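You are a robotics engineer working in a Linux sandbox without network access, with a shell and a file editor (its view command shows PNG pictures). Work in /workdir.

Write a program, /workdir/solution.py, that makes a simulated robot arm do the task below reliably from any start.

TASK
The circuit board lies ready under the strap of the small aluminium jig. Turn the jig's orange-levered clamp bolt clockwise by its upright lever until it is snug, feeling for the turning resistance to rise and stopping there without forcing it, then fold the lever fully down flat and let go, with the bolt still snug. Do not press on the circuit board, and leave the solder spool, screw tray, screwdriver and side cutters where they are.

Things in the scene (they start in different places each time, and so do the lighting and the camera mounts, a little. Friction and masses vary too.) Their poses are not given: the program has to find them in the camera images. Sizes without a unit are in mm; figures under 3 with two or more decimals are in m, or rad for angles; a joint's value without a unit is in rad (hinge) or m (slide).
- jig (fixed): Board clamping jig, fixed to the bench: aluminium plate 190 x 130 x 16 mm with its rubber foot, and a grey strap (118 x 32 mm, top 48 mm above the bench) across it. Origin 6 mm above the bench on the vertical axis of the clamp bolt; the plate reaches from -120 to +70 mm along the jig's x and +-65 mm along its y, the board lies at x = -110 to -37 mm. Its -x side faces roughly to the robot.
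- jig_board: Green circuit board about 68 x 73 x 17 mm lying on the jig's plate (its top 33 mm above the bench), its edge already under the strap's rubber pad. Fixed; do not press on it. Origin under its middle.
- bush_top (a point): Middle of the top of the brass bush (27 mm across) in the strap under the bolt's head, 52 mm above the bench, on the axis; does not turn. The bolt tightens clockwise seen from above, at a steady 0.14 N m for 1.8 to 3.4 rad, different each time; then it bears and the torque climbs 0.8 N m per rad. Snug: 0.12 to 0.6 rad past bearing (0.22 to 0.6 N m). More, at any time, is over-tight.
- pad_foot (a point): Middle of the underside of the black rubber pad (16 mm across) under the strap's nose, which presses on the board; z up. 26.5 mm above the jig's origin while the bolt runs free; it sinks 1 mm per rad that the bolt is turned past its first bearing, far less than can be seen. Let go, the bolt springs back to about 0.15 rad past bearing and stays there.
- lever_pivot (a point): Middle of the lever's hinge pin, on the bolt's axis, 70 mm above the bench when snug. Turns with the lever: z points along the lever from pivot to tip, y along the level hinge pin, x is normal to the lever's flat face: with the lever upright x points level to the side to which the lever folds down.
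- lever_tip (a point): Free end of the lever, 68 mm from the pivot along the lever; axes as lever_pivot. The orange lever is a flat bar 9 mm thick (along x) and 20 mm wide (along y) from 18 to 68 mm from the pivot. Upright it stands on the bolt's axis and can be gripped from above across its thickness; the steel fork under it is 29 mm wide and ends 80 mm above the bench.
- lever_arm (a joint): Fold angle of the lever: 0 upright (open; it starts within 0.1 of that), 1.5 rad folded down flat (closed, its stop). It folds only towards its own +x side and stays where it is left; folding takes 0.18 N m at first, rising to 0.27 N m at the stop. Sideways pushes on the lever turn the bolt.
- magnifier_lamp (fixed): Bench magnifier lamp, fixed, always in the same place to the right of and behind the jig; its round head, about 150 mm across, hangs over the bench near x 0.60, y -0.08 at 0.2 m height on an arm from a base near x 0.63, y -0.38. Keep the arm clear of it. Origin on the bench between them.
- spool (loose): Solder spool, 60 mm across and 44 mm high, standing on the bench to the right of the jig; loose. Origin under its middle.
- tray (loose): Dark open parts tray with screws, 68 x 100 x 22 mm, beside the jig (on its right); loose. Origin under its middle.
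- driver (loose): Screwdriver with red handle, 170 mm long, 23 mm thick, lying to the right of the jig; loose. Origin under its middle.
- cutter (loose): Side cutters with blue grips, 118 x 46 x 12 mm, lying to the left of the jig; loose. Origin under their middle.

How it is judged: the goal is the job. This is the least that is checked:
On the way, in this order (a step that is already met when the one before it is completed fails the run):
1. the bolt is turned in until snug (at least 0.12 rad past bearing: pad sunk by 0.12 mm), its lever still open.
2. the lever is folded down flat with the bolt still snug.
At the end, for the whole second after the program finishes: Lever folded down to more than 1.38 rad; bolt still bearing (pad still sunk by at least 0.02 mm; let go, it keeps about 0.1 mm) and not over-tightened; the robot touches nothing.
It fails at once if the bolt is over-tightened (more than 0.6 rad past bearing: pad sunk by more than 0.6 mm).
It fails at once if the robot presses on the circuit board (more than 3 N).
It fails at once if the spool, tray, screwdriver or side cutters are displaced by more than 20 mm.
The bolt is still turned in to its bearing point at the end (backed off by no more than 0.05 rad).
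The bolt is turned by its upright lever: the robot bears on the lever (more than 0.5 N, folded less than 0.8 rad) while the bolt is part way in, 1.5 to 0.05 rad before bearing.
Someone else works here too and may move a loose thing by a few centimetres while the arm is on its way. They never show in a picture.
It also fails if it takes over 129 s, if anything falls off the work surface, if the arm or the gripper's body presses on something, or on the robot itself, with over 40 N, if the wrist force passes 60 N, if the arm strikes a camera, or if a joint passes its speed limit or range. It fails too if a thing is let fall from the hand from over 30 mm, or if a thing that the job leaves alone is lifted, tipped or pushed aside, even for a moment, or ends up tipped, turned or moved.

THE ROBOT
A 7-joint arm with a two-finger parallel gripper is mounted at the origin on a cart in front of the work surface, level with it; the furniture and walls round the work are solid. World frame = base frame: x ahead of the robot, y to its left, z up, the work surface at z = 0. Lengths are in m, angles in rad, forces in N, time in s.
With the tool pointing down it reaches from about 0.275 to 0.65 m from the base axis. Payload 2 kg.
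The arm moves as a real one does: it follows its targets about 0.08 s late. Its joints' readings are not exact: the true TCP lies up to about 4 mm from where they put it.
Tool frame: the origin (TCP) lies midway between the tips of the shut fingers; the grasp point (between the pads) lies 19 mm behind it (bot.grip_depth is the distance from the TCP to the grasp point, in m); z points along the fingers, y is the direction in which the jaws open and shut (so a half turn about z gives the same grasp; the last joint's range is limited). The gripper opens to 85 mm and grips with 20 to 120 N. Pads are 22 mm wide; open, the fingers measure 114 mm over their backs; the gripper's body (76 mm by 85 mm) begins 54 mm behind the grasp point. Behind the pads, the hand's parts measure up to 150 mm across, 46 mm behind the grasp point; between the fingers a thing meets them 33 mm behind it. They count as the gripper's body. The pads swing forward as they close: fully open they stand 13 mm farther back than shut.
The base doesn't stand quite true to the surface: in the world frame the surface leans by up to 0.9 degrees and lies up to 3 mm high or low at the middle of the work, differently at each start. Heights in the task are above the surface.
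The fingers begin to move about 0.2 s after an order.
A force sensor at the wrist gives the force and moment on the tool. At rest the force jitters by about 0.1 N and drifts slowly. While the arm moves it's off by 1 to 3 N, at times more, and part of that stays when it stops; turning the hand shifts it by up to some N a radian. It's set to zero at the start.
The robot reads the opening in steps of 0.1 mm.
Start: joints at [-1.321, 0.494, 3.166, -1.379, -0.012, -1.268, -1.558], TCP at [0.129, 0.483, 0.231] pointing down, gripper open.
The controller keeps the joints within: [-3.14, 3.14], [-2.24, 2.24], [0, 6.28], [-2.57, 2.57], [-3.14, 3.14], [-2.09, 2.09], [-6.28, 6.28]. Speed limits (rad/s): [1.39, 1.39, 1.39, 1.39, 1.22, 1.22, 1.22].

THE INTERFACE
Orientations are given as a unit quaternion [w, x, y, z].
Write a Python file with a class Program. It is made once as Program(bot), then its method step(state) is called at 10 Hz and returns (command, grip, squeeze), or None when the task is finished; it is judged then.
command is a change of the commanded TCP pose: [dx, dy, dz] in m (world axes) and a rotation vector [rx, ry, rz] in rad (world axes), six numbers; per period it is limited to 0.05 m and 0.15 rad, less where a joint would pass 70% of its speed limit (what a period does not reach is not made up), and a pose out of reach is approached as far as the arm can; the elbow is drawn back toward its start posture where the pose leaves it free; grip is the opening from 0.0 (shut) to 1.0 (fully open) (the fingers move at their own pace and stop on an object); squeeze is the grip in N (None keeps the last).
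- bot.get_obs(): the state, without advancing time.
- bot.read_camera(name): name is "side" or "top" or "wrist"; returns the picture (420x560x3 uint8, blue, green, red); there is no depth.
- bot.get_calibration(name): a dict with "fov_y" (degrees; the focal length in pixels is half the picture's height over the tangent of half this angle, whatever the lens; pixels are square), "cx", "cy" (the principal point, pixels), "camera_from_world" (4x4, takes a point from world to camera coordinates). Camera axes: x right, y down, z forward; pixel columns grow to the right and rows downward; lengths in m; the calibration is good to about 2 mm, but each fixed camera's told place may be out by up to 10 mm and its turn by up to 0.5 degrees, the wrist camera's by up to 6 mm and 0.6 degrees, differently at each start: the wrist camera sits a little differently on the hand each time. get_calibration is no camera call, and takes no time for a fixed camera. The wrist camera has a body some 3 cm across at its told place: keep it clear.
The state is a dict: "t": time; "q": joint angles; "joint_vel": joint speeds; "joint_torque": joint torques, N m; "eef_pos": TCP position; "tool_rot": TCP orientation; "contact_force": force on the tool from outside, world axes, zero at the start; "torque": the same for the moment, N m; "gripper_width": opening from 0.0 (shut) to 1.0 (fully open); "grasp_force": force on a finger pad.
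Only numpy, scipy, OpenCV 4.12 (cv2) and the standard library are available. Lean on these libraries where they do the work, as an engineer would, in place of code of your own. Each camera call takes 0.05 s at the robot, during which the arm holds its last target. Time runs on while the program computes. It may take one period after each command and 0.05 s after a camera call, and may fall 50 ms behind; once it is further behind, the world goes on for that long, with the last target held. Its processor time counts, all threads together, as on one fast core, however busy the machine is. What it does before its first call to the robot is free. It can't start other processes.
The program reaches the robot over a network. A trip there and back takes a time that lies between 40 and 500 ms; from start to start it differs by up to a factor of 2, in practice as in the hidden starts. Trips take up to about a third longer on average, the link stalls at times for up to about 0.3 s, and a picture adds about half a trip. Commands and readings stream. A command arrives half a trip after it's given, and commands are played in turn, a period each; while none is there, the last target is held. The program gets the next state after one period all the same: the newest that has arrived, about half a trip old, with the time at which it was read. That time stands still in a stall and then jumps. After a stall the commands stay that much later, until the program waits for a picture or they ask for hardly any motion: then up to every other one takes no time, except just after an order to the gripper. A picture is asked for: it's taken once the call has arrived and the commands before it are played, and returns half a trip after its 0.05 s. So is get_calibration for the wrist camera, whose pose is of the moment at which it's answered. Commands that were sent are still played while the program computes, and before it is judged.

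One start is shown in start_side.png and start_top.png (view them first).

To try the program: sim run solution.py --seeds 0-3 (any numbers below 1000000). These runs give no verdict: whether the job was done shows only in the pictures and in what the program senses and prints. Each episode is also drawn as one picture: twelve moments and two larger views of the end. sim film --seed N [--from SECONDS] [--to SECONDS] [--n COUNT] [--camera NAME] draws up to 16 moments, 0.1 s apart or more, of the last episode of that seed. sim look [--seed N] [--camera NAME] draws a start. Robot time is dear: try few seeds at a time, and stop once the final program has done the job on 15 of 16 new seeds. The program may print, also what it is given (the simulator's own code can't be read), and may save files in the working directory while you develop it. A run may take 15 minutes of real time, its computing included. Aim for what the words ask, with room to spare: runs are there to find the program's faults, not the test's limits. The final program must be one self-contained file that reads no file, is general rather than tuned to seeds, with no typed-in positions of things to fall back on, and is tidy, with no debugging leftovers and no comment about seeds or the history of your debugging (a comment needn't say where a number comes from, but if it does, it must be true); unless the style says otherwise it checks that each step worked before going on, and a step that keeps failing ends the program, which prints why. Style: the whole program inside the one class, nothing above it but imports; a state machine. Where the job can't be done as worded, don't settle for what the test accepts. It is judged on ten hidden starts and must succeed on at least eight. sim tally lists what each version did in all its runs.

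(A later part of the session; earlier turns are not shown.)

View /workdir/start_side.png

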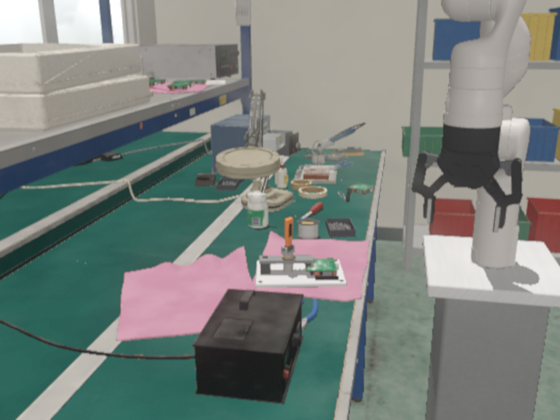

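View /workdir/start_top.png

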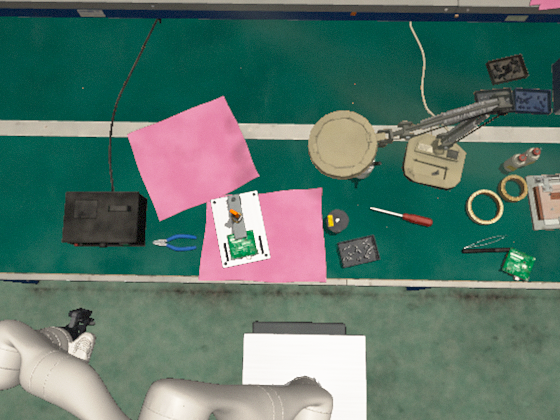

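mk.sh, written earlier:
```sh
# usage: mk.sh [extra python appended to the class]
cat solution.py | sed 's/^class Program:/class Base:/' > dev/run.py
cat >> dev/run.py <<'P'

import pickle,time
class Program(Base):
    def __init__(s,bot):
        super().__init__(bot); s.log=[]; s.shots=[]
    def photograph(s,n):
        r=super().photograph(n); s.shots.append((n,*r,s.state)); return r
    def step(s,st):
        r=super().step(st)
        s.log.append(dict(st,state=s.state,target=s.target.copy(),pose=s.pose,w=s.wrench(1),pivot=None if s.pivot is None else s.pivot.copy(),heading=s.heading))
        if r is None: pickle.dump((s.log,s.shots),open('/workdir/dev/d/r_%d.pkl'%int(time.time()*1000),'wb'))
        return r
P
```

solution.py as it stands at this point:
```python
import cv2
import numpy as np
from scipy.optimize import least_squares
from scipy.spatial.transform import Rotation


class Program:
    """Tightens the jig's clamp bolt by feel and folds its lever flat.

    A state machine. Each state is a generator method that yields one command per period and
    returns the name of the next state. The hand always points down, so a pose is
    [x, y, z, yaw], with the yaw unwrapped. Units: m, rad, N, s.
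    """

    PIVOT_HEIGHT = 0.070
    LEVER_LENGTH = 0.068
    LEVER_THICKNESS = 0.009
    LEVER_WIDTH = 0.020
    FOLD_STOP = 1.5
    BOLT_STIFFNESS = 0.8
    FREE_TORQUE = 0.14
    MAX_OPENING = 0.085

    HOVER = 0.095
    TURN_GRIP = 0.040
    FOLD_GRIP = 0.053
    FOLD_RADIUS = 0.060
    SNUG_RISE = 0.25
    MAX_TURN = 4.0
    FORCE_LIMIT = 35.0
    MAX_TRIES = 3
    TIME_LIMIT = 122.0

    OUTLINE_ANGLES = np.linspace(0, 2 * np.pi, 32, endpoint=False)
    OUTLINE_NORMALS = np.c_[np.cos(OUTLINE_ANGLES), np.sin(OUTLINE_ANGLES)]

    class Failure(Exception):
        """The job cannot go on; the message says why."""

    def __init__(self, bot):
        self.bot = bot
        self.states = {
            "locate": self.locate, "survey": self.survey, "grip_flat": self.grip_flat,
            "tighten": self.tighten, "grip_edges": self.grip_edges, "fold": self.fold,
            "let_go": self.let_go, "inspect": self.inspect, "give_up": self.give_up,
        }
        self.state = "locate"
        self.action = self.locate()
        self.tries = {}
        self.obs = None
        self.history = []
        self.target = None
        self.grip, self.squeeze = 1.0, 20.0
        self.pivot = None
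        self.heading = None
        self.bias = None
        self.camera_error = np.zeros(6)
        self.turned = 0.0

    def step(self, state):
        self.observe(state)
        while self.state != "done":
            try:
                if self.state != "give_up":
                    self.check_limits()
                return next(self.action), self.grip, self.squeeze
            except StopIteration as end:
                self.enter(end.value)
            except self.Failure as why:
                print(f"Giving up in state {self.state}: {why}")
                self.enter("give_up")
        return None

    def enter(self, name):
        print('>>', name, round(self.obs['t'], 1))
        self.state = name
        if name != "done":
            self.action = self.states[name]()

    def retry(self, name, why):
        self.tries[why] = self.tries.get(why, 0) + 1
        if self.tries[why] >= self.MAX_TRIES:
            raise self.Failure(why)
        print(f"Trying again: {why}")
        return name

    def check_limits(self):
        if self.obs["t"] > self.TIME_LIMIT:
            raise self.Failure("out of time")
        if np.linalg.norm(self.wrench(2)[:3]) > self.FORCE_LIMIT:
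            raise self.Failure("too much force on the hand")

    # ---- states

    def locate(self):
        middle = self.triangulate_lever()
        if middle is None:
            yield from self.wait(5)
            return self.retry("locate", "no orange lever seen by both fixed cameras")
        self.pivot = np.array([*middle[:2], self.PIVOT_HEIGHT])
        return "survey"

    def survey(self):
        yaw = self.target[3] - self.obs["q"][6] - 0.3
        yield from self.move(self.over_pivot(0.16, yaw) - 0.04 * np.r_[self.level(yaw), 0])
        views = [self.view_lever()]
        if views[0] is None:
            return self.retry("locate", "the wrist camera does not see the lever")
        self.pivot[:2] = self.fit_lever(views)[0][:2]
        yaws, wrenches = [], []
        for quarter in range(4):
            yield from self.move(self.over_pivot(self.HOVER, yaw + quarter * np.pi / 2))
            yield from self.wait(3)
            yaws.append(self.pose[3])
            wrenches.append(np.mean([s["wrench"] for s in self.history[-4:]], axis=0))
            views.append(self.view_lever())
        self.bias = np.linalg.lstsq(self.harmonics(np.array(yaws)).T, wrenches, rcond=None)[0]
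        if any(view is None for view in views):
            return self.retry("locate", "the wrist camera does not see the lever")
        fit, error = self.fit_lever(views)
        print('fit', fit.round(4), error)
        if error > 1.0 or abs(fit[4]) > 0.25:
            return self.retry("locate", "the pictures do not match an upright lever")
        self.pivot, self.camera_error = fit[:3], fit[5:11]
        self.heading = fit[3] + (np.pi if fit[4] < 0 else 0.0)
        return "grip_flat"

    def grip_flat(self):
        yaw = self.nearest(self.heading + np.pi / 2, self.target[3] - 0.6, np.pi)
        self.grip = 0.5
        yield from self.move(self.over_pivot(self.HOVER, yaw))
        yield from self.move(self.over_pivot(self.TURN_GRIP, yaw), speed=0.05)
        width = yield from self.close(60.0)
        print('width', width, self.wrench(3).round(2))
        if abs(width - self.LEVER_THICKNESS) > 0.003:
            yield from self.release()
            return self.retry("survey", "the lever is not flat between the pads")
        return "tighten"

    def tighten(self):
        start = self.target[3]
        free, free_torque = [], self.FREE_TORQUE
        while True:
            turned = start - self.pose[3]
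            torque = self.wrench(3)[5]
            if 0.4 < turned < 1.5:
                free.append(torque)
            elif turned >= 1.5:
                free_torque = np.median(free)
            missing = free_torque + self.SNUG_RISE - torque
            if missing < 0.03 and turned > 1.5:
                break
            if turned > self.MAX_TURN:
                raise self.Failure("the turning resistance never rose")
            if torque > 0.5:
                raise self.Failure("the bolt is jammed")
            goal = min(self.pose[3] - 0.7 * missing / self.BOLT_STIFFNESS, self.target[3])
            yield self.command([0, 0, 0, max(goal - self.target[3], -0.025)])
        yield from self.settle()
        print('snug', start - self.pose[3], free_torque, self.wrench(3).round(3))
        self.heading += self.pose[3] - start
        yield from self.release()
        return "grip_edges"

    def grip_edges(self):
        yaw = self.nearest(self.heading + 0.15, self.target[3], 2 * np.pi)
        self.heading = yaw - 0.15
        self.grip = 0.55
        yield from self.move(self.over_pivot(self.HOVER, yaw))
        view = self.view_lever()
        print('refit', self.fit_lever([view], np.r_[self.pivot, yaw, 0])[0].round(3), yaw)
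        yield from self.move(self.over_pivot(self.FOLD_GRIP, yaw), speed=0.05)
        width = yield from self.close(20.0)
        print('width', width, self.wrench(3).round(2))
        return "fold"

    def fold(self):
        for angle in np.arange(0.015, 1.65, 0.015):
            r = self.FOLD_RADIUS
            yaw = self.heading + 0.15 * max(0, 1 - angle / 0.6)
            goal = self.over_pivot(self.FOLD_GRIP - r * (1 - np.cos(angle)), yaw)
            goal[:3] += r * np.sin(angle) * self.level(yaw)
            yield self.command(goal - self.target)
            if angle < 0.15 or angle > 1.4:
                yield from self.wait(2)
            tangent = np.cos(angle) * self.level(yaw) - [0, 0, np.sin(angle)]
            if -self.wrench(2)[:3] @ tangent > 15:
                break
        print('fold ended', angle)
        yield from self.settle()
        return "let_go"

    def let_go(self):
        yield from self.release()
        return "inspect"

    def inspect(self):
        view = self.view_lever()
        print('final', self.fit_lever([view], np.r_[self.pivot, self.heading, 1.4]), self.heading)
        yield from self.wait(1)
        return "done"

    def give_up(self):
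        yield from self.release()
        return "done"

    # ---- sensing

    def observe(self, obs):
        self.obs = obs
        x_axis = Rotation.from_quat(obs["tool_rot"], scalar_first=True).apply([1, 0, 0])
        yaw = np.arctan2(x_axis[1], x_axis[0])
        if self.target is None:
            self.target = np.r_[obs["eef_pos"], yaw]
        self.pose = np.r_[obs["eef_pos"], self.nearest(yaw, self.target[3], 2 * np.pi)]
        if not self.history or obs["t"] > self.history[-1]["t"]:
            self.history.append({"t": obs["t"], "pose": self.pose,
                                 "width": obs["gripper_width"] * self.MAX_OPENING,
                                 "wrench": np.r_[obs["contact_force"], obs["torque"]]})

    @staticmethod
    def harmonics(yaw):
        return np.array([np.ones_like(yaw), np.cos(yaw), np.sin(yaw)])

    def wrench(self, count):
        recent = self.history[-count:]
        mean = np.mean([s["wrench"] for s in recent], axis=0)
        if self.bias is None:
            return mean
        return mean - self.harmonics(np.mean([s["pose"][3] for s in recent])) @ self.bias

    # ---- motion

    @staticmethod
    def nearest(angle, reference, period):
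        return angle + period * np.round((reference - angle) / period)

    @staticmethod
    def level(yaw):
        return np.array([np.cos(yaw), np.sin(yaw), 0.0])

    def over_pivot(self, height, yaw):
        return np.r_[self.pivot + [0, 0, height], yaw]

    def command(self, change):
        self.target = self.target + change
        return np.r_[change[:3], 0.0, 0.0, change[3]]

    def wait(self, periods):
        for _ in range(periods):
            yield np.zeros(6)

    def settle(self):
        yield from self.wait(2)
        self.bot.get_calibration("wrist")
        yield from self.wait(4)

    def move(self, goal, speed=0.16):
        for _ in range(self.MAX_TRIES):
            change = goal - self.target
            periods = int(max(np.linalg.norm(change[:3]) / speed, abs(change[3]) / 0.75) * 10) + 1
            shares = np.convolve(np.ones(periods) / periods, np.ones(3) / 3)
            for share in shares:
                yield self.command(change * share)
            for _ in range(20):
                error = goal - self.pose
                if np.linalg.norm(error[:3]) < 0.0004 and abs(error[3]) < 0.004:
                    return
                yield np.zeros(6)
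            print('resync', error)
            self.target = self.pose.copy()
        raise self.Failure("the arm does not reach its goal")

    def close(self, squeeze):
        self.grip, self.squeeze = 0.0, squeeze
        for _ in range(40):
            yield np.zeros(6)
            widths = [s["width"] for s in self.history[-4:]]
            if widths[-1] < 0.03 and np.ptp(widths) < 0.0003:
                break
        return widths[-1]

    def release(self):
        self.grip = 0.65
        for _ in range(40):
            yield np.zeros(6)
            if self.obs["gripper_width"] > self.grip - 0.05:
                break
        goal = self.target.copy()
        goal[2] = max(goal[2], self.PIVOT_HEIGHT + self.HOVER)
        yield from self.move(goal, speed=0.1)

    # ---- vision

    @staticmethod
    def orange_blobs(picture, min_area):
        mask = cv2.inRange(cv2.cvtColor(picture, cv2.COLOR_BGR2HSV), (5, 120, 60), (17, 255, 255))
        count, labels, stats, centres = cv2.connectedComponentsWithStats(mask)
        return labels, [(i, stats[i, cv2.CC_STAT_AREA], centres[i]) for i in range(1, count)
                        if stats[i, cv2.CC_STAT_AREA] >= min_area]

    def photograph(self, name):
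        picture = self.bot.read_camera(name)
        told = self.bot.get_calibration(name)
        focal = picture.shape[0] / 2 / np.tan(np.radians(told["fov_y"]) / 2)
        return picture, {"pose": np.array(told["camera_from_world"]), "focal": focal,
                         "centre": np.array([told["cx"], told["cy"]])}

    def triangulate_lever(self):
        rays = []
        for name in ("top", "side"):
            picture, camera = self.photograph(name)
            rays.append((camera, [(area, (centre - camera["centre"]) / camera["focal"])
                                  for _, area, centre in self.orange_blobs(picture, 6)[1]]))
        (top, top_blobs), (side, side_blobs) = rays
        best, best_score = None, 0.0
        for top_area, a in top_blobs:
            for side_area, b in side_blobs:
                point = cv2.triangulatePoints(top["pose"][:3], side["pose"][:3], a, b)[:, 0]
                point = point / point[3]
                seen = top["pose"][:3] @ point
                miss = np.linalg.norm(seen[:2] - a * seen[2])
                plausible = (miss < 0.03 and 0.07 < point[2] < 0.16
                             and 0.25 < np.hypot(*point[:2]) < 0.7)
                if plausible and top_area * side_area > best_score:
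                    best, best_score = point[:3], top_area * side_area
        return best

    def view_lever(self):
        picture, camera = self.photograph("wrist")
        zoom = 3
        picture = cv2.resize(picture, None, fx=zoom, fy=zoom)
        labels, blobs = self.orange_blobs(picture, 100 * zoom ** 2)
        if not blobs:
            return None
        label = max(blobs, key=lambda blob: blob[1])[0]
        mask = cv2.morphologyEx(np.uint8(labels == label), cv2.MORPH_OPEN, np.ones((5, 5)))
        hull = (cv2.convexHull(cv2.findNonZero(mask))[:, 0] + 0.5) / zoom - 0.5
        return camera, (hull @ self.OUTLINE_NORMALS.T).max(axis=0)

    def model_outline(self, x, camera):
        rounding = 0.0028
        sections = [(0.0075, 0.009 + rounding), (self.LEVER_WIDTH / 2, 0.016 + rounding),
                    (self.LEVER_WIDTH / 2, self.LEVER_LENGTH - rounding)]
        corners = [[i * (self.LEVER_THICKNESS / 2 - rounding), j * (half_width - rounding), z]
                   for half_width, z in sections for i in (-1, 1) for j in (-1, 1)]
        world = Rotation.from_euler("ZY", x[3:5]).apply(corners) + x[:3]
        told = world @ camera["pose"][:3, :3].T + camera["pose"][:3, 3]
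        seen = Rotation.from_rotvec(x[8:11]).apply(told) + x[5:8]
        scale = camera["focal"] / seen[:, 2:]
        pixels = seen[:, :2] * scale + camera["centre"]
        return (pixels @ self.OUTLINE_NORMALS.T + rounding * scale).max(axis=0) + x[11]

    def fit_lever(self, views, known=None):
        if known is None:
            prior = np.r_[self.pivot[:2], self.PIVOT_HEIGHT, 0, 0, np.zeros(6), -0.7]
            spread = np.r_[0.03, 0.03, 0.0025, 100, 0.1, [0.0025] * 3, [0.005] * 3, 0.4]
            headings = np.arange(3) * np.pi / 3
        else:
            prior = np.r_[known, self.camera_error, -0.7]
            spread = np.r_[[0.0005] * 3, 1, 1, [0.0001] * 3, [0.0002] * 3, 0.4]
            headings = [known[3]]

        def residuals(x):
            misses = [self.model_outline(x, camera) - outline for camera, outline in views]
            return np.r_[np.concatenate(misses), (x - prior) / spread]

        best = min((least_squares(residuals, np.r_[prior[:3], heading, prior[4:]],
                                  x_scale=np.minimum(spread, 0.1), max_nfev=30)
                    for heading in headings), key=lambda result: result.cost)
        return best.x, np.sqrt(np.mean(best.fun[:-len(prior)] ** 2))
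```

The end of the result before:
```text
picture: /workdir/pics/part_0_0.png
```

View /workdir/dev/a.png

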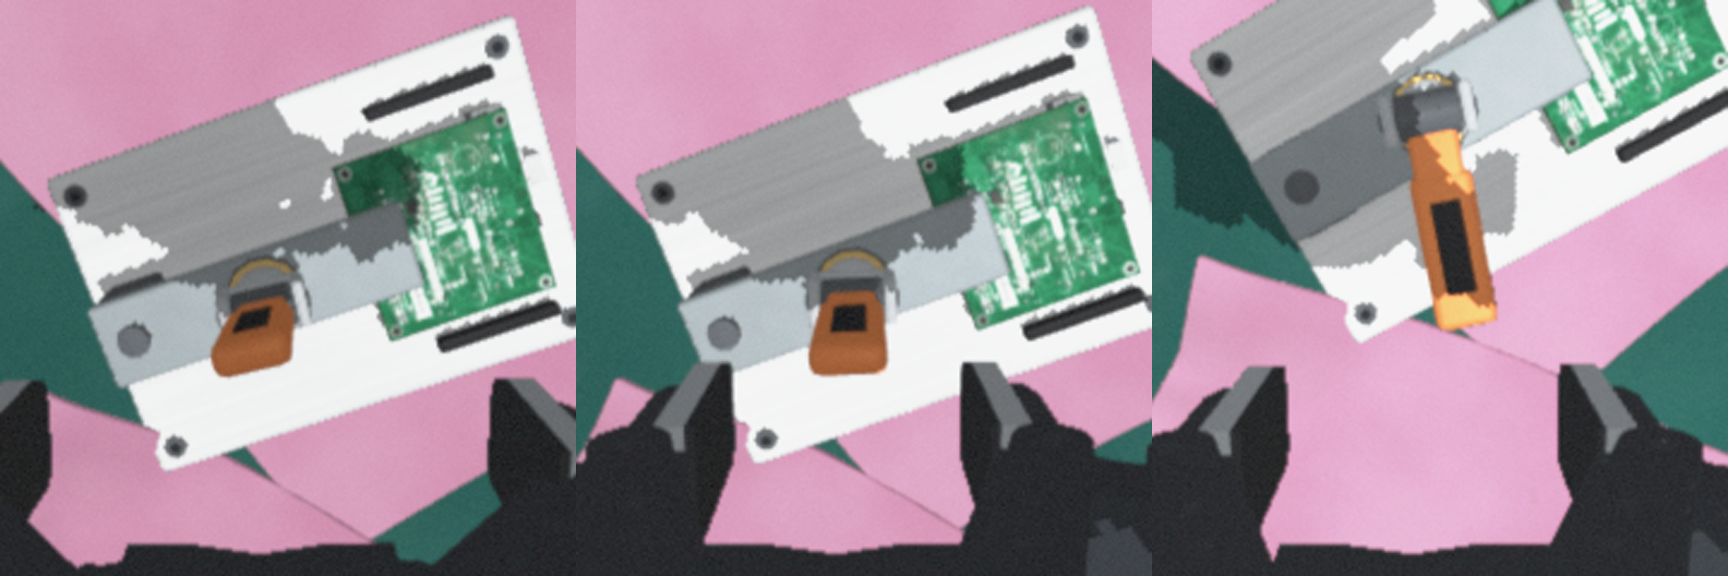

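```bash
cd /workdir; cat > dev/v4.py <<'E'
import pickle,glob,cv2,sys,numpy as np
np.set_printoptions(linewidth=220)
log,sh=pickle.load(open(sorted(glob.glob('dev/d/r_*'))[-1],'rb'))
im=sh[-1][1]; h=cv2.cvtColor(im,cv2.COLOR_BGR2HSV)
for (u,v) in [(282,160),(283,163),(290,230),(286,232),(292,228),(275,175),(276,132),(280,132),(272,133)]: print(u,v,im[v,u],h[v,u])
log,sh=pickle.load(open(glob.glob('dev/d/ex1*')[0],'rb'))
im=sh[5][1]; h=cv2.cvtColor(im,cv2.COLOR_BGR2HSV)
for (u,v) in [(293,211),(294,212),(276,228),(265,211)]: print(u,v,im[v,u],h[v,u])
E
python3 dev/v4.py
```

```text
282 160 [124 207 247] [ 20 127 247]
283 163 [122 206 247] [ 20 129 247]
290 230 [124 208 247] [ 20 127 247]
286 232 [125 209 247] [ 21 126 247]
292 228 [127 210 247] [ 21 124 247]
275 175 [ 67 111 183] [ 11 162 183]
276 132 [131 197 223] [ 22 105 223]
280 132 [ 96 136 155] [ 20  97 155]
272 133 [175 190 198] [ 20  30 198]
293 211 [136 204 229] [ 22 104 229]
294 212 [120 186 216] [ 21 113 216]
276 228 [ 89 152 238] [ 13 160 238]
265 211 [ 73 106 124] [ 19 105 124]
```

```bash
cd /workdir; cat > solution.py <<'E'
import cv2
import numpy as np
from scipy.optimize import least_squares
from scipy.spatial.transform import Rotation


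class Program:
    """Tightens the jig's clamp bolt by feel and folds its lever flat.

    A state machine:
        locate -> survey -> grip_faces -> tighten -> grip_edges -> fold -> inspect -> done
    Each state is a generator method that yields one command per period and returns the name of
    the next state. A step that fails is tried again; if it keeps failing, give_up lets go.

    The hand always points down, so its pose is [x, y, z, yaw], with the yaw unwrapped. The
    lever's heading is the yaw of the side to which it folds. Units: m, rad, N, s.
    """

    # The jig and the gripper.
    PIVOT_HEIGHT = 0.070
    LEVER_LENGTH = 0.068
    LEVER_THICKNESS = 0.009
    LEVER_WIDTH = 0.020
    FOLD_STOP = 1.5
    FREE_TORQUE = 0.14
    BOLT_STIFFNESS = 0.8
    MAX_OPENING = 0.085

    # Heights of the TCP above the lever's pivot.
    FIRST_LOOK = 0.160
    HOVER = 0.095
    FACE_GRIP = 0.040
    EDGE_GRIP = 0.053

    # Tightening.
    SNUG_RISE = 0.25            # torque above the free run: about 0.3 rad past bearing
    FREE_RUN = (0.4, 1.5)       # span of the turn in which the bolt surely runs free
    MAX_TURN = 4.2
    SPRING_BACK = 0.15          # how far the snug bolt turns back when let go
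    MAX_SPRING_BACK = 0.30      # any more and it no longer bears

    # Folding.
    FOLD_RADIUS = 0.060         # from the pivot to the middle of the pinched patch
    BLOCKED_FORCE = 15.0
    STOP_RISE = 4.0             # rise of the push that marks the stop
    FLAT_ENOUGH = 1.40

    FORCE_LIMIT = 35.0
    MAX_TRIES = 3
    TIME_LIMIT = 123.0

    # An outline in a picture is held as its extent along each of these directions.
    OUTLINE_ANGLES = np.linspace(0, 2 * np.pi, 32, endpoint=False)
    OUTLINE_NORMALS = np.c_[np.cos(OUTLINE_ANGLES), np.sin(OUTLINE_ANGLES)]
    MAX_OUTLINE_ERROR = 1.5     # pixels

    class Failure(Exception):
        """The job cannot go on; the message says why."""

    def __init__(self, bot):
        self.bot = bot
        self.states = {
            "locate": self.locate,
            "survey": self.survey,
            "grip_faces": self.grip_faces,
            "tighten": self.tighten,
            "grip_edges": self.grip_edges,
            "fold": self.fold,
            "inspect": self.inspect,
            "give_up": self.give_up,
        }
        self.state = self.action = None
        self.tries = {}

        self.obs = None
        self.history = []               # distinct readings so far
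        self.pose = None                # measured hand pose
        self.target = None              # commanded hand pose
        self.grip, self.squeeze = 1.0, 20.0

        self.pivot = None
        self.heading = None             # after tightening: with the bolt held snug
        self.fold_angle = 0.0
        self.camera_error = np.zeros(6)
        self.sensor_bias = np.zeros((3, 6))
        self.enter("locate")

    # ---------------------------------------------------------------- state machine

    def step(self, state):
        self.observe(state)
        while self.state != "done":
            try:
                if self.state != "give_up":
                    self.check_limits()
                return next(self.action), self.grip, self.squeeze
            except StopIteration as end:
                self.enter(end.value)
            except self.Failure as why:
                print(f"Giving up in state {self.state}: {why}.")
                self.enter("done" if self.state == "give_up" else "give_up")
        return None

    def enter(self, name):
        self.state = name
        if name != "done":
            self.action = self.states[name]()

    def retry(self, name, why):
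        """Returns the state to go back to, unless this fault has come up too often."""
        self.tries[why] = self.tries.get(why, 0) + 1
        if self.tries[why] >= self.MAX_TRIES:
            raise self.Failure(why)
        print(f"Trying again: {why}.")
        return name

    def check_limits(self):
        if self.obs["t"] > self.TIME_LIMIT:
            raise self.Failure("out of time")
        if np.linalg.norm(self.wrench(2)[:3]) > self.FORCE_LIMIT:
            raise self.Failure("too much force on the hand")

    # ---------------------------------------------------------------- states

    def locate(self):
        """Finds the lever roughly, with the two fixed cameras."""
        middle = self.triangulate_lever()
        if middle is None:
            yield from self.wait(5)
            return self.retry("locate", "the fixed cameras do not see the lever")
        self.pivot = np.array([*middle[:2], self.PIVOT_HEIGHT])
        return "survey"

    def survey(self):
        """Looks at the lever from four sides.

        Turning the hand about the lever separates the lever's place from the wrist camera's
        mounting error, shows how the force sensor's bias depends on the yaw, and winds the last
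        joint up for the clockwise turn.
        """
        self.grip = 1.0
        yaw = self.history[0]["pose"][3]
        yield from self.move(self.over_pivot(self.FIRST_LOOK, yaw, ahead=-0.04))
        views = [self.view_lever()]
        if views[0] is None:
            return self.retry("survey", "the wrist camera does not see the lever")
        self.pivot[:2] = self.fit_lever(views)["pivot"][:2]

        yaws, wrenches = yaw + np.arange(4) * np.pi / 2, []
        for side in yaws:
            yield from self.move(self.over_pivot(self.HOVER, side))
            yield from self.wait(4)
            wrenches.append(np.mean([s["wrench"] for s in self.history[-4:]], axis=0))
            views.append(self.view_lever())
        self.sensor_bias = np.linalg.lstsq(self.harmonics(yaws).T, wrenches, rcond=None)[0]
        if any(view is None for view in views):
            return self.retry("survey", "the wrist camera does not see the lever")

        lever = self.fit_lever(views)
        if lever["error"] > self.MAX_OUTLINE_ERROR or abs(lever["fold"]) > 0.25:
            return self.retry("survey", "the pictures do not match an upright lever")
        self.pivot, self.camera_error = lever["pivot"], lever["camera_error"]
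        # Both faces look alike. The lean suggests the folding side; folding puts it to the test.
        self.heading = lever["heading"] + (np.pi if lever["fold"] < 0 else 0.0)
        print(f"Lever at {self.pivot.round(4)}, leaning {abs(lever['fold']):.3f} rad.")
        return "grip_faces"

    def grip_faces(self):
        """Grips the upright lever across its thickness."""
        yaw = self.nearest(self.heading + np.pi / 2, self.target[3] - 0.3, np.pi)
        self.grip = 0.5
        yield from self.move(self.over_pivot(self.HOVER, yaw))
        yield from self.move(self.over_pivot(self.FACE_GRIP, yaw), speed=0.05)
        if not (yield from self.close_on(self.LEVER_THICKNESS, squeeze=60.0)):
            yield from self.let_go()
            return self.retry("survey", "the lever's faces are not between the pads")
        return "tighten"

    def tighten(self):
        """Turns clockwise until the torque has risen by SNUG_RISE above that of the free run.

        The command never leads the latest reading by more than the angle that the missing torque
        allows, so neither delay nor a stall of the link can over-tighten the bolt.
        """
        start = self.target[3]
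        free_torques = []
        while True:
            turned, torque = start - self.pose[3], self.wrench(3)[5]
            if self.FREE_RUN[0] < turned < self.FREE_RUN[1]:
                free_torques.append(torque)
            past_free_run = turned >= self.FREE_RUN[1]
            free_torque = np.median(free_torques) if past_free_run else self.FREE_TORQUE
            missing = free_torque + self.SNUG_RISE - torque
            if missing < 0.03:
                break
            if turned > self.MAX_TURN:
                raise self.Failure("the turning resistance never rose")
            allowed = self.pose[3] - 0.7 * missing / self.BOLT_STIFFNESS
            yield self.command([0, 0, 0, np.clip(allowed - self.target[3], -0.025, 0.0)])
        if not past_free_run:
            raise self.Failure("the bolt jams before it can bear")

        yield from self.settle()
        turned, torque = start - self.pose[3], self.wrench(4)[5]
        if not 0.28 < torque < 0.55:
            raise self.Failure(f"the bolt holds {torque:.2f} N m, which is not safely snug")
        print(f"Snug after {turned:.2f} rad: {free_torque:.2f} rose to {torque:.2f} N m.")
        self.heading -= turned
        yield from self.let_go()
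        return "grip_edges"

    def grip_edges(self):
        """Pinches the lever's tip lightly across its width, so that it can swivel in the pads."""
        mid_range = self.target[3] - self.obs["q"][6]
        self.heading = self.nearest(self.heading, (self.target[3] + mid_range) / 2, 2 * np.pi)
        grasp = self.on_arc(self.fold_angle, self.heading + self.SPRING_BACK)
        yield from self.move(np.r_[grasp[:2], self.pivot[2] + self.HOVER, grasp[3]])
        yield from self.move(grasp, speed=0.05)
        if not (yield from self.close_on(self.LEVER_WIDTH, squeeze=20.0)):
            yield from self.let_go()
            return self.retry("grip_edges", "the lever's edges are not between the pads")
        return "fold"

    def fold(self):
        """Leads the tip along its arc until the stop is felt.

        On the way the arc swings back to the snug heading, which keeps the bolt loaded clockwise.
        The arm and the pads give way, so the commanded angle runs somewhat past the lever's own.
        """
        first = angle = self.fold_angle
        pushes = []
        while angle < self.FOLD_STOP + 0.35:
            reached = self.arc_angle(self.pose)
            tangent = np.cos(reached) * self.level(self.pose[3]) - [0, 0, np.sin(reached)]
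            push = -self.wrench(3)[:3] @ tangent
            near_stop = reached > self.FOLD_STOP - 0.15 and len(pushes) >= 10
            if not near_stop:
                pushes.append(push)
            if push > (np.median(pushes[-10:]) + self.STOP_RISE if near_stop
                       else self.BLOCKED_FORCE):
                break
            if angle - reached < 0.3:
                angle += 0.016 if first + 0.25 < angle < self.FOLD_STOP - 0.1 else 0.007
            slack = self.SPRING_BACK * max(0.0, 1 - (angle - first) / 0.6)
            yield self.command(self.on_arc(angle, self.heading + slack) - self.target)

        yield from self.settle()
        print(f"Fold ended {reached:.2f} rad along the arc: push {np.median(pushes[-10:]):.1f} "
              f"rose to {push:.1f} N, bolt held with {self.bolt_torque():.2f} N m.")
        yield from self.let_go()
        return "inspect"

    def inspect(self):
        """Checks with the wrist camera that the lever lies flat and the bolt has not backed off."""
        self.grip = 1.0
        views = [self.view_lever()]
        yield from self.move(self.over_pivot(self.HOVER, self.target[3]))
        views.append(self.view_lever())
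        if any(view is None for view in views):
            return self.retry("inspect", "the wrist camera does not see the lever")
        lever = self.fit_lever(views, calibrated=True)
        if lever["error"] > self.MAX_OUTLINE_ERROR:
            return self.retry("inspect", "the pictures do not match the lever")

        self.fold_angle = max(lever["fold"], 0.0)
        sprung_back = lever["heading"] - self.heading
        print(f"Lever seen at {lever['fold']:.2f} rad, bolt sprung back {sprung_back:.2f} rad.")
        if self.fold_angle < 0.1:
            self.heading += np.pi
            return self.retry("grip_edges", "the lever does not fold to that side")
        if self.fold_angle < self.FLAT_ENOUGH:
            return self.retry("grip_edges", "the lever is not down flat")
        if sprung_back > self.MAX_SPRING_BACK:
            raise self.Failure("the bolt has backed off")
        print("Done: the bolt is snug and its lever is down.")
        return "done"

    def give_up(self):
        """Leaves the hand open and clear of the jig."""
        yield from self.settle()
        yield from self.let_go()
        return "done"

    # ---------------------------------------------------------------- sensing

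    def observe(self, obs):
        self.obs = obs
        x_axis = Rotation.from_quat(obs["tool_rot"], scalar_first=True).apply([1, 0, 0])
        yaw = np.arctan2(x_axis[1], x_axis[0])
        if self.target is None:
            self.target = np.r_[obs["eef_pos"], yaw]
        self.pose = np.r_[obs["eef_pos"], self.nearest(yaw, self.target[3], 2 * np.pi)]
        if not self.history or obs["t"] > self.history[-1]["t"]:
            self.history.append({"t": obs["t"], "pose": self.pose,
                                 "width": obs["gripper_width"] * self.MAX_OPENING,
                                 "wrench": np.r_[obs["contact_force"], obs["torque"]]})

    @staticmethod
    def harmonics(yaw):
        return np.array([np.ones_like(yaw), np.cos(yaw), np.sin(yaw)])

    def wrench(self, count):
        """Force and moment on the hand: the mean of the last readings, less the sensor's bias."""
        return np.mean([s["wrench"] - self.harmonics(s["pose"][3]) @ self.sensor_bias
                        for s in self.history[-count:]], axis=0)

    def bolt_torque(self):
        """The clockwise torque that the hand puts on the bolt."""
        wrench = self.wrench(4)
        return wrench[5] + np.cross(self.pose[:3] - self.pivot, wrench[:3])[2]

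    # ---------------------------------------------------------------- geometry

    @staticmethod
    def nearest(angle, reference, period):
        """The angle, shifted by whole periods to lie nearest to the reference."""
        return angle + period * np.round((reference - angle) / period)

    @staticmethod
    def level(yaw):
        return np.array([np.cos(yaw), np.sin(yaw), 0.0])

    def over_pivot(self, height, yaw, ahead=0.0):
        return np.r_[self.pivot + [0, 0, height] + ahead * self.level(yaw), yaw]

    def on_arc(self, angle, yaw):
        """The hand's pose when it holds the lever's edges at this fold angle and heading."""
        height = self.EDGE_GRIP - self.FOLD_RADIUS * (1 - np.cos(angle))
        return self.over_pivot(height, yaw, ahead=self.FOLD_RADIUS * np.sin(angle))

    def arc_angle(self, pose):
        """The inverse of on_arc."""
        arm = pose[:3] - self.pivot + [0, 0, self.FOLD_RADIUS - self.EDGE_GRIP]
        return np.arctan2(arm @ self.level(pose[3]), arm[2])

    # ---------------------------------------------------------------- motion

    def command(self, change):
        self.target = self.target + change
        return np.r_[change[:3], 0.0, 0.0, change[3]]

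    def wait(self, periods):
        for _ in range(periods):
            yield np.zeros(6)

    def settle(self):
        """Waits until every command has been played and fresh readings have come in."""
        yield from self.wait(2)
        self.bot.get_calibration("wrist")       # answered only after the commands before it
        yield from self.wait(5)

    def glide(self, goal, speed):
        """Sends a straight motion with a soft start and end."""
        change = goal - self.target
        periods = int(10 * max(np.linalg.norm(change[:3]) / speed, abs(change[3]) / 0.75)) + 1
        for share in np.convolve(np.ones(periods) / periods, np.ones(3) / 3):
            yield self.command(change * share)

    def move(self, goal, speed=0.16):
        """Moves through free space and waits until the hand has arrived."""
        for _ in range(self.MAX_TRIES):
            yield from self.glide(goal, speed)
            for _ in range(20):
                error = goal - self.pose
                if np.linalg.norm(error[:3]) < 0.0005 and abs(error[3]) < 0.005:
                    return
                yield np.zeros(6)
            yield from self.settle()
            if np.linalg.norm(self.wrench(4)[:3]) > self.BLOCKED_FORCE:
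                raise self.Failure("something is in the hand's way")
            self.target = self.pose.copy()      # the controller dropped part of the motion
        raise self.Failure("the arm does not reach its goal")

    def close_on(self, size, squeeze):
        """Shuts the fingers; tells whether they came to rest on something of this size."""
        self.grip, self.squeeze = 0.0, squeeze
        for _ in range(40):
            yield np.zeros(6)
            widths = [s["width"] for s in self.history[-4:]]
            if widths[-1] < size + 0.01 and np.ptp(widths) < 0.0003:
                break
        return abs(widths[-1] - size) < 0.003 and self.obs["grasp_force"] > squeeze / 3

    def let_go(self):
        """Relaxes the arm so that it does not spring, opens the fingers and rises clear."""
        yield from self.glide(np.r_[self.pose[:3], self.target[3]], speed=0.02)
        yield from self.wait(2)
        self.grip = 0.65
        for _ in range(40):
            yield np.zeros(6)
            if self.obs["gripper_width"] > self.grip - 0.05:
                break
        else:
            raise self.Failure("the fingers do not open")
        height = max(self.target[2], self.PIVOT_HEIGHT + self.HOVER)
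        yield from self.move(np.r_[self.target[:2], height, self.target[3]], speed=0.1)

    # ---------------------------------------------------------------- vision

    def photograph(self, name):
        picture = self.bot.read_camera(name)
        told = self.bot.get_calibration(name)
        focal = picture.shape[0] / 2 / np.tan(np.radians(told["fov_y"]) / 2)
        return picture, {"pose": np.array(told["camera_from_world"])[:3], "focal": focal,
                         "centre": np.array([told["cx"], told["cy"]])}

    @staticmethod
    def orange_mask(picture):
        """The lever's colour, including the yellow that it bleaches to in direct light."""
        hsv = cv2.cvtColor(picture, cv2.COLOR_BGR2HSV)
        return (cv2.inRange(hsv, (5, 120, 50), (17, 255, 255))
                | cv2.inRange(hsv, (5, 110, 225), (27, 255, 255)))

    def orange_blobs(self, name):
        """A fixed camera's pose, and the area and normalised image point of each orange blob."""
        picture, camera = self.photograph(name)
        _, _, stats, centres = cv2.connectedComponentsWithStats(self.orange_mask(picture))
        blobs = [(area, (centre - camera["centre"]) / camera["focal"])
                 for area, centre in zip(stats[1:, cv2.CC_STAT_AREA], centres[1:]) if area >= 6]
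        return camera["pose"], blobs

    def triangulate_lever(self):
        """The largest orange thing within reach that both fixed cameras see at lever height."""
        top, top_blobs = self.orange_blobs("top")
        side, side_blobs = self.orange_blobs("side")
        best, best_size = None, 0
        for top_area, top_point in top_blobs:
            for side_area, side_point in side_blobs:
                point = cv2.triangulatePoints(top, side, top_point, side_point)[:, 0]
                point /= point[3]
                seen = top @ point
                miss = np.linalg.norm(seen[:2] - top_point * seen[2])
                plausible = (miss < 0.03 and 0.07 < point[2] < 0.16
                             and 0.25 < np.hypot(*point[:2]) < 0.7)
                if plausible and top_area * side_area > best_size:
                    best, best_size = point[:3], top_area * side_area
        return best

    def view_lever(self):
        """The wrist camera and the outline of the orange blob that best passes for the lever."""
        picture, camera = self.photograph("wrist")
        zoom = 3
        mask = self.orange_mask(cv2.resize(picture, None, fx=zoom, fy=zoom))
        mask = cv2.morphologyEx(mask, cv2.MORPH_OPEN, np.ones((5, 5), np.uint8))
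        contours = cv2.findContours(mask, cv2.RETR_EXTERNAL, cv2.CHAIN_APPROX_SIMPLE)[0]
        hulls = [np.float32((cv2.convexHull(c)[:, 0] + 0.5) / zoom - 0.5) for c in contours]

        seen = camera["pose"] @ np.r_[self.pivot + [0, 0, self.LEVER_LENGTH / 2], 1.0]
        expected = camera["centre"] + camera["focal"] * seen[:2] / seen[2]
        reach = camera["focal"] * self.LEVER_LENGTH / seen[2]
        hulls = [hull for hull in hulls if cv2.contourArea(hull) > 100
                 and np.linalg.norm(hull.mean(axis=0) - expected) < reach]
        if not hulls:
            return None
        return camera, (max(hulls, key=cv2.contourArea) @ self.OUTLINE_NORMALS.T).max(axis=0)

    def model_outline(self, x, camera):
        """The outline of the lever, modelled as a bar with rounded edges and a narrower neck.

        x: pivot (3), heading, fold angle, the camera's shift (3) and turn (3) from its told pose,
        and the pixels by which the colour mask grows the outline.
        """
        rounding = 0.0028
        sections = [(0.0075, 0.009 + rounding),
                    (self.LEVER_WIDTH / 2, 0.016 + rounding),
                    (self.LEVER_WIDTH / 2, self.LEVER_LENGTH - rounding)]
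        corners = [[i * (self.LEVER_THICKNESS / 2 - rounding), j * (half_width - rounding), z]
                   for half_width, z in sections for i in (-1, 1) for j in (-1, 1)]
        world = Rotation.from_euler("ZY", x[3:5]).apply(corners) + x[:3]
        told = world @ camera["pose"][:, :3].T + camera["pose"][:, 3]
        seen = Rotation.from_rotvec(x[8:11]).apply(told) + x[5:8]
        scale = camera["focal"] / seen[:, 2:]
        pixels = seen[:, :2] * scale + camera["centre"]
        return (pixels @ self.OUTLINE_NORMALS.T + rounding * scale).max(axis=0) + x[11]

    def fit_lever(self, views, calibrated=False):
        """Fits the model to the views; if calibrated, pivot and camera stay as surveyed."""
        if calibrated:
            prior = np.r_[self.pivot, self.heading, 0.0, self.camera_error, -0.7]
            spread = np.r_[[0.0005] * 3, 1.0, 10.0, [0.0001] * 3, [0.0002] * 3, 0.4]
            starts = [(self.heading, fold) for fold in (0.0, self.FOLD_STOP)]
        else:
            prior = np.r_[self.pivot[:2], self.PIVOT_HEIGHT, np.zeros(8), -0.7]
            spread = np.r_[0.03, 0.03, 0.0025, 100.0, 0.1, [0.0025] * 3, [0.005] * 3, 0.4]
            starts = [(heading, 0.0) for heading in np.arange(3) * np.pi / 3]

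        def misses(x):
            return np.concatenate([self.model_outline(x, camera) - outline
                                   for camera, outline in views])

        fits = [least_squares(lambda x: np.r_[misses(x), (x - prior) / spread],
                              np.r_[prior[:3], start, prior[5:]], loss="soft_l1",
                              x_scale=np.minimum(spread, 0.1), max_nfev=40) for start in starts]
        x = min(fits, key=lambda fit: fit.cost).x
        return {"pivot": x[:3], "heading": x[3], "fold": x[4], "camera_error": x[5:11],
                "error": np.mean(np.abs(misses(x)))}
E
cat >> dev/mk.sh <<'E'
cat >> dev/run.py <<'P'
    def fit_lever(s,v,calibrated=False):
        r=super().fit_lever(v,calibrated); print('  fit t=%.1f'%s.obs['t'],len(v),{k:np.round(x,4).tolist() for k,x in r.items()}); return r
P
printf '%s\n' "$1" >> dev/run.py
E
sh dev/mk.sh; sim run dev/run.py --seeds 1-3
```

```text
seed 1: ran (69.78 s, 0.33 s of it while the program computed)
  peaks (forces smoothed over 0.04 s; joint_speed as a share of its limit): {'wrist_N': 19.92, 'joint_speed': 0.59}
  printed:
      fit t=4.2 1 {'pivot': [0.4651, 0.2182, 0.0708], 'heading': -0.5197, 'fold': -0.0268, 'camera_error': [-0.0001, 0.0001, -0.0007, 0.0008, 0.0001, 0.0], 'error': 0.2537}
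      fit t=17.9 5 {'pivot': [0.4627, 0.2168, 0.0706], 'heading': -0.574, 'fold': -0.0428, 'camera_error': [-0.0019, 0.0028, -0.0002, 0.0037, -0.0027, 0.0001], 'error': 0.3181}
    Lever at [0.4627 0.2168 0.0706], leaning 0.043 rad.
    Snug after 3.31 rad: 0.14 rose to 0.38 N m.
    Fold ended 1.57 rad along the arc: push 12.2 rose to 16.6 N, bolt held with 0.19 N m.
      fit t=67.5 2 {'pivot': [0.4606, 0.218, 0.0707], 'heading': 5.7457, 'fold': 1.4266, 'camera_error': [-0.0019, 0.0027, -0.0002, 0.0038, -0.0027, 0.0001], 'error': 0.6071}
    Lever seen at 1.43 rad, bolt sprung back 0.20 rad.
    Done: the bolt is snug and its lever is down.
seed 2: ran (69.78 s, 0.32 s of it while the program computed)
  peaks (forces smoothed over 0.04 s; joint_speed as a share of its limit): {'wrist_N': 17.46, 'joint_speed': 0.59}
  printed:
      fit t=4.6 1 {'pivot': [0.4457, 0.1539, 0.0706], 'heading': 2.9084, 'fold': 0.0835, 'camera_error': [0.0001, 0.0001, -0.0006, 0.0007, -0.0001, -0.0], 'error': 0.2125}
      fit t=18.4 5 {'pivot': [0.4481, 0.1502, 0.0713], 'heading': -0.2709, 'fold': -0.097, 'camera_error': [0.0027, 0.0038, -0.0008, 0.0054, 0.0017, 0.005], 'error': 0.36}
    Lever at [0.4481 0.1502 0.0713], leaning 0.097 rad.
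    Snug after 2.94 rad: 0.14 rose to 0.38 N m.
    Fold ended 1.56 rad along the arc: push 9.4 rose to 13.7 N, bolt held with 0.31 N m.
      fit t=67.6 2 {'pivot': [0.4463, 0.1505, 0.0713], 'heading': 0.1268, 'fold': 1.4704, 'camera_error': [0.0027, 0.0038, -0.0008, 0.0054, 0.0017, 0.005], 'error': 0.6128}
    Lever seen at 1.47 rad, bolt sprung back 0.20 rad.
    Done: the bolt is snug and its lever is down.
seed 3: ran (68.74 s, 0.31 s of it while the program computed)
  peaks (forces smoothed over 0.04 s; joint_speed as a share of its limit): {'wrist_N': 15.28, 'joint_speed': 0.59}
  printed:
      fit t=4.7 1 {'pivot': [0.4805, 0.1785, 0.0711], 'heading': 2.6957, 'fold': 0.1078, 'camera_error': [0.0, 0.0003, -0.0011, 0.0013, 0.0001, 0.0], 'error': 0.2791}
      fit t=19.0 5 {'pivot': [0.4818, 0.1791, 0.0716], 'heading': -0.4798, 'fold': -0.1063, 'camera_error': [0.0025, -0.0003, -0.0018, 0.0043, -0.0036, 0.0021], 'error': 0.4028}
    Lever at [0.4818 0.1791 0.0716], leaning 0.106 rad.
    Snug after 2.54 rad: 0.15 rose to 0.38 N m.
    Fold ended 1.56 rad along the arc: push 8.9 rose to 13.1 N, bolt held with 0.34 N m.
      fit t=66.4 2 {'pivot': [0.4798, 0.1793, 0.0717], 'heading': 0.3172, 'fold': 1.4398, 'camera_error': [0.0025, -0.0003, -0.0018, 0.0043, -0.0036, 0.0021], 'error': 0.5895}
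    Lever seen at 1.44 rad, bolt sprung back 0.20 rad.
    Done: the bolt is snug and its lever is down.
seed 1 drawn, picture: /workdir/pics/film_5_1.png
seed 2 drawn, picture: /workdir/pics/film_5_2.png
seed 3 drawn, picture: /workdir/pics/film_5_3.png
3 run
```

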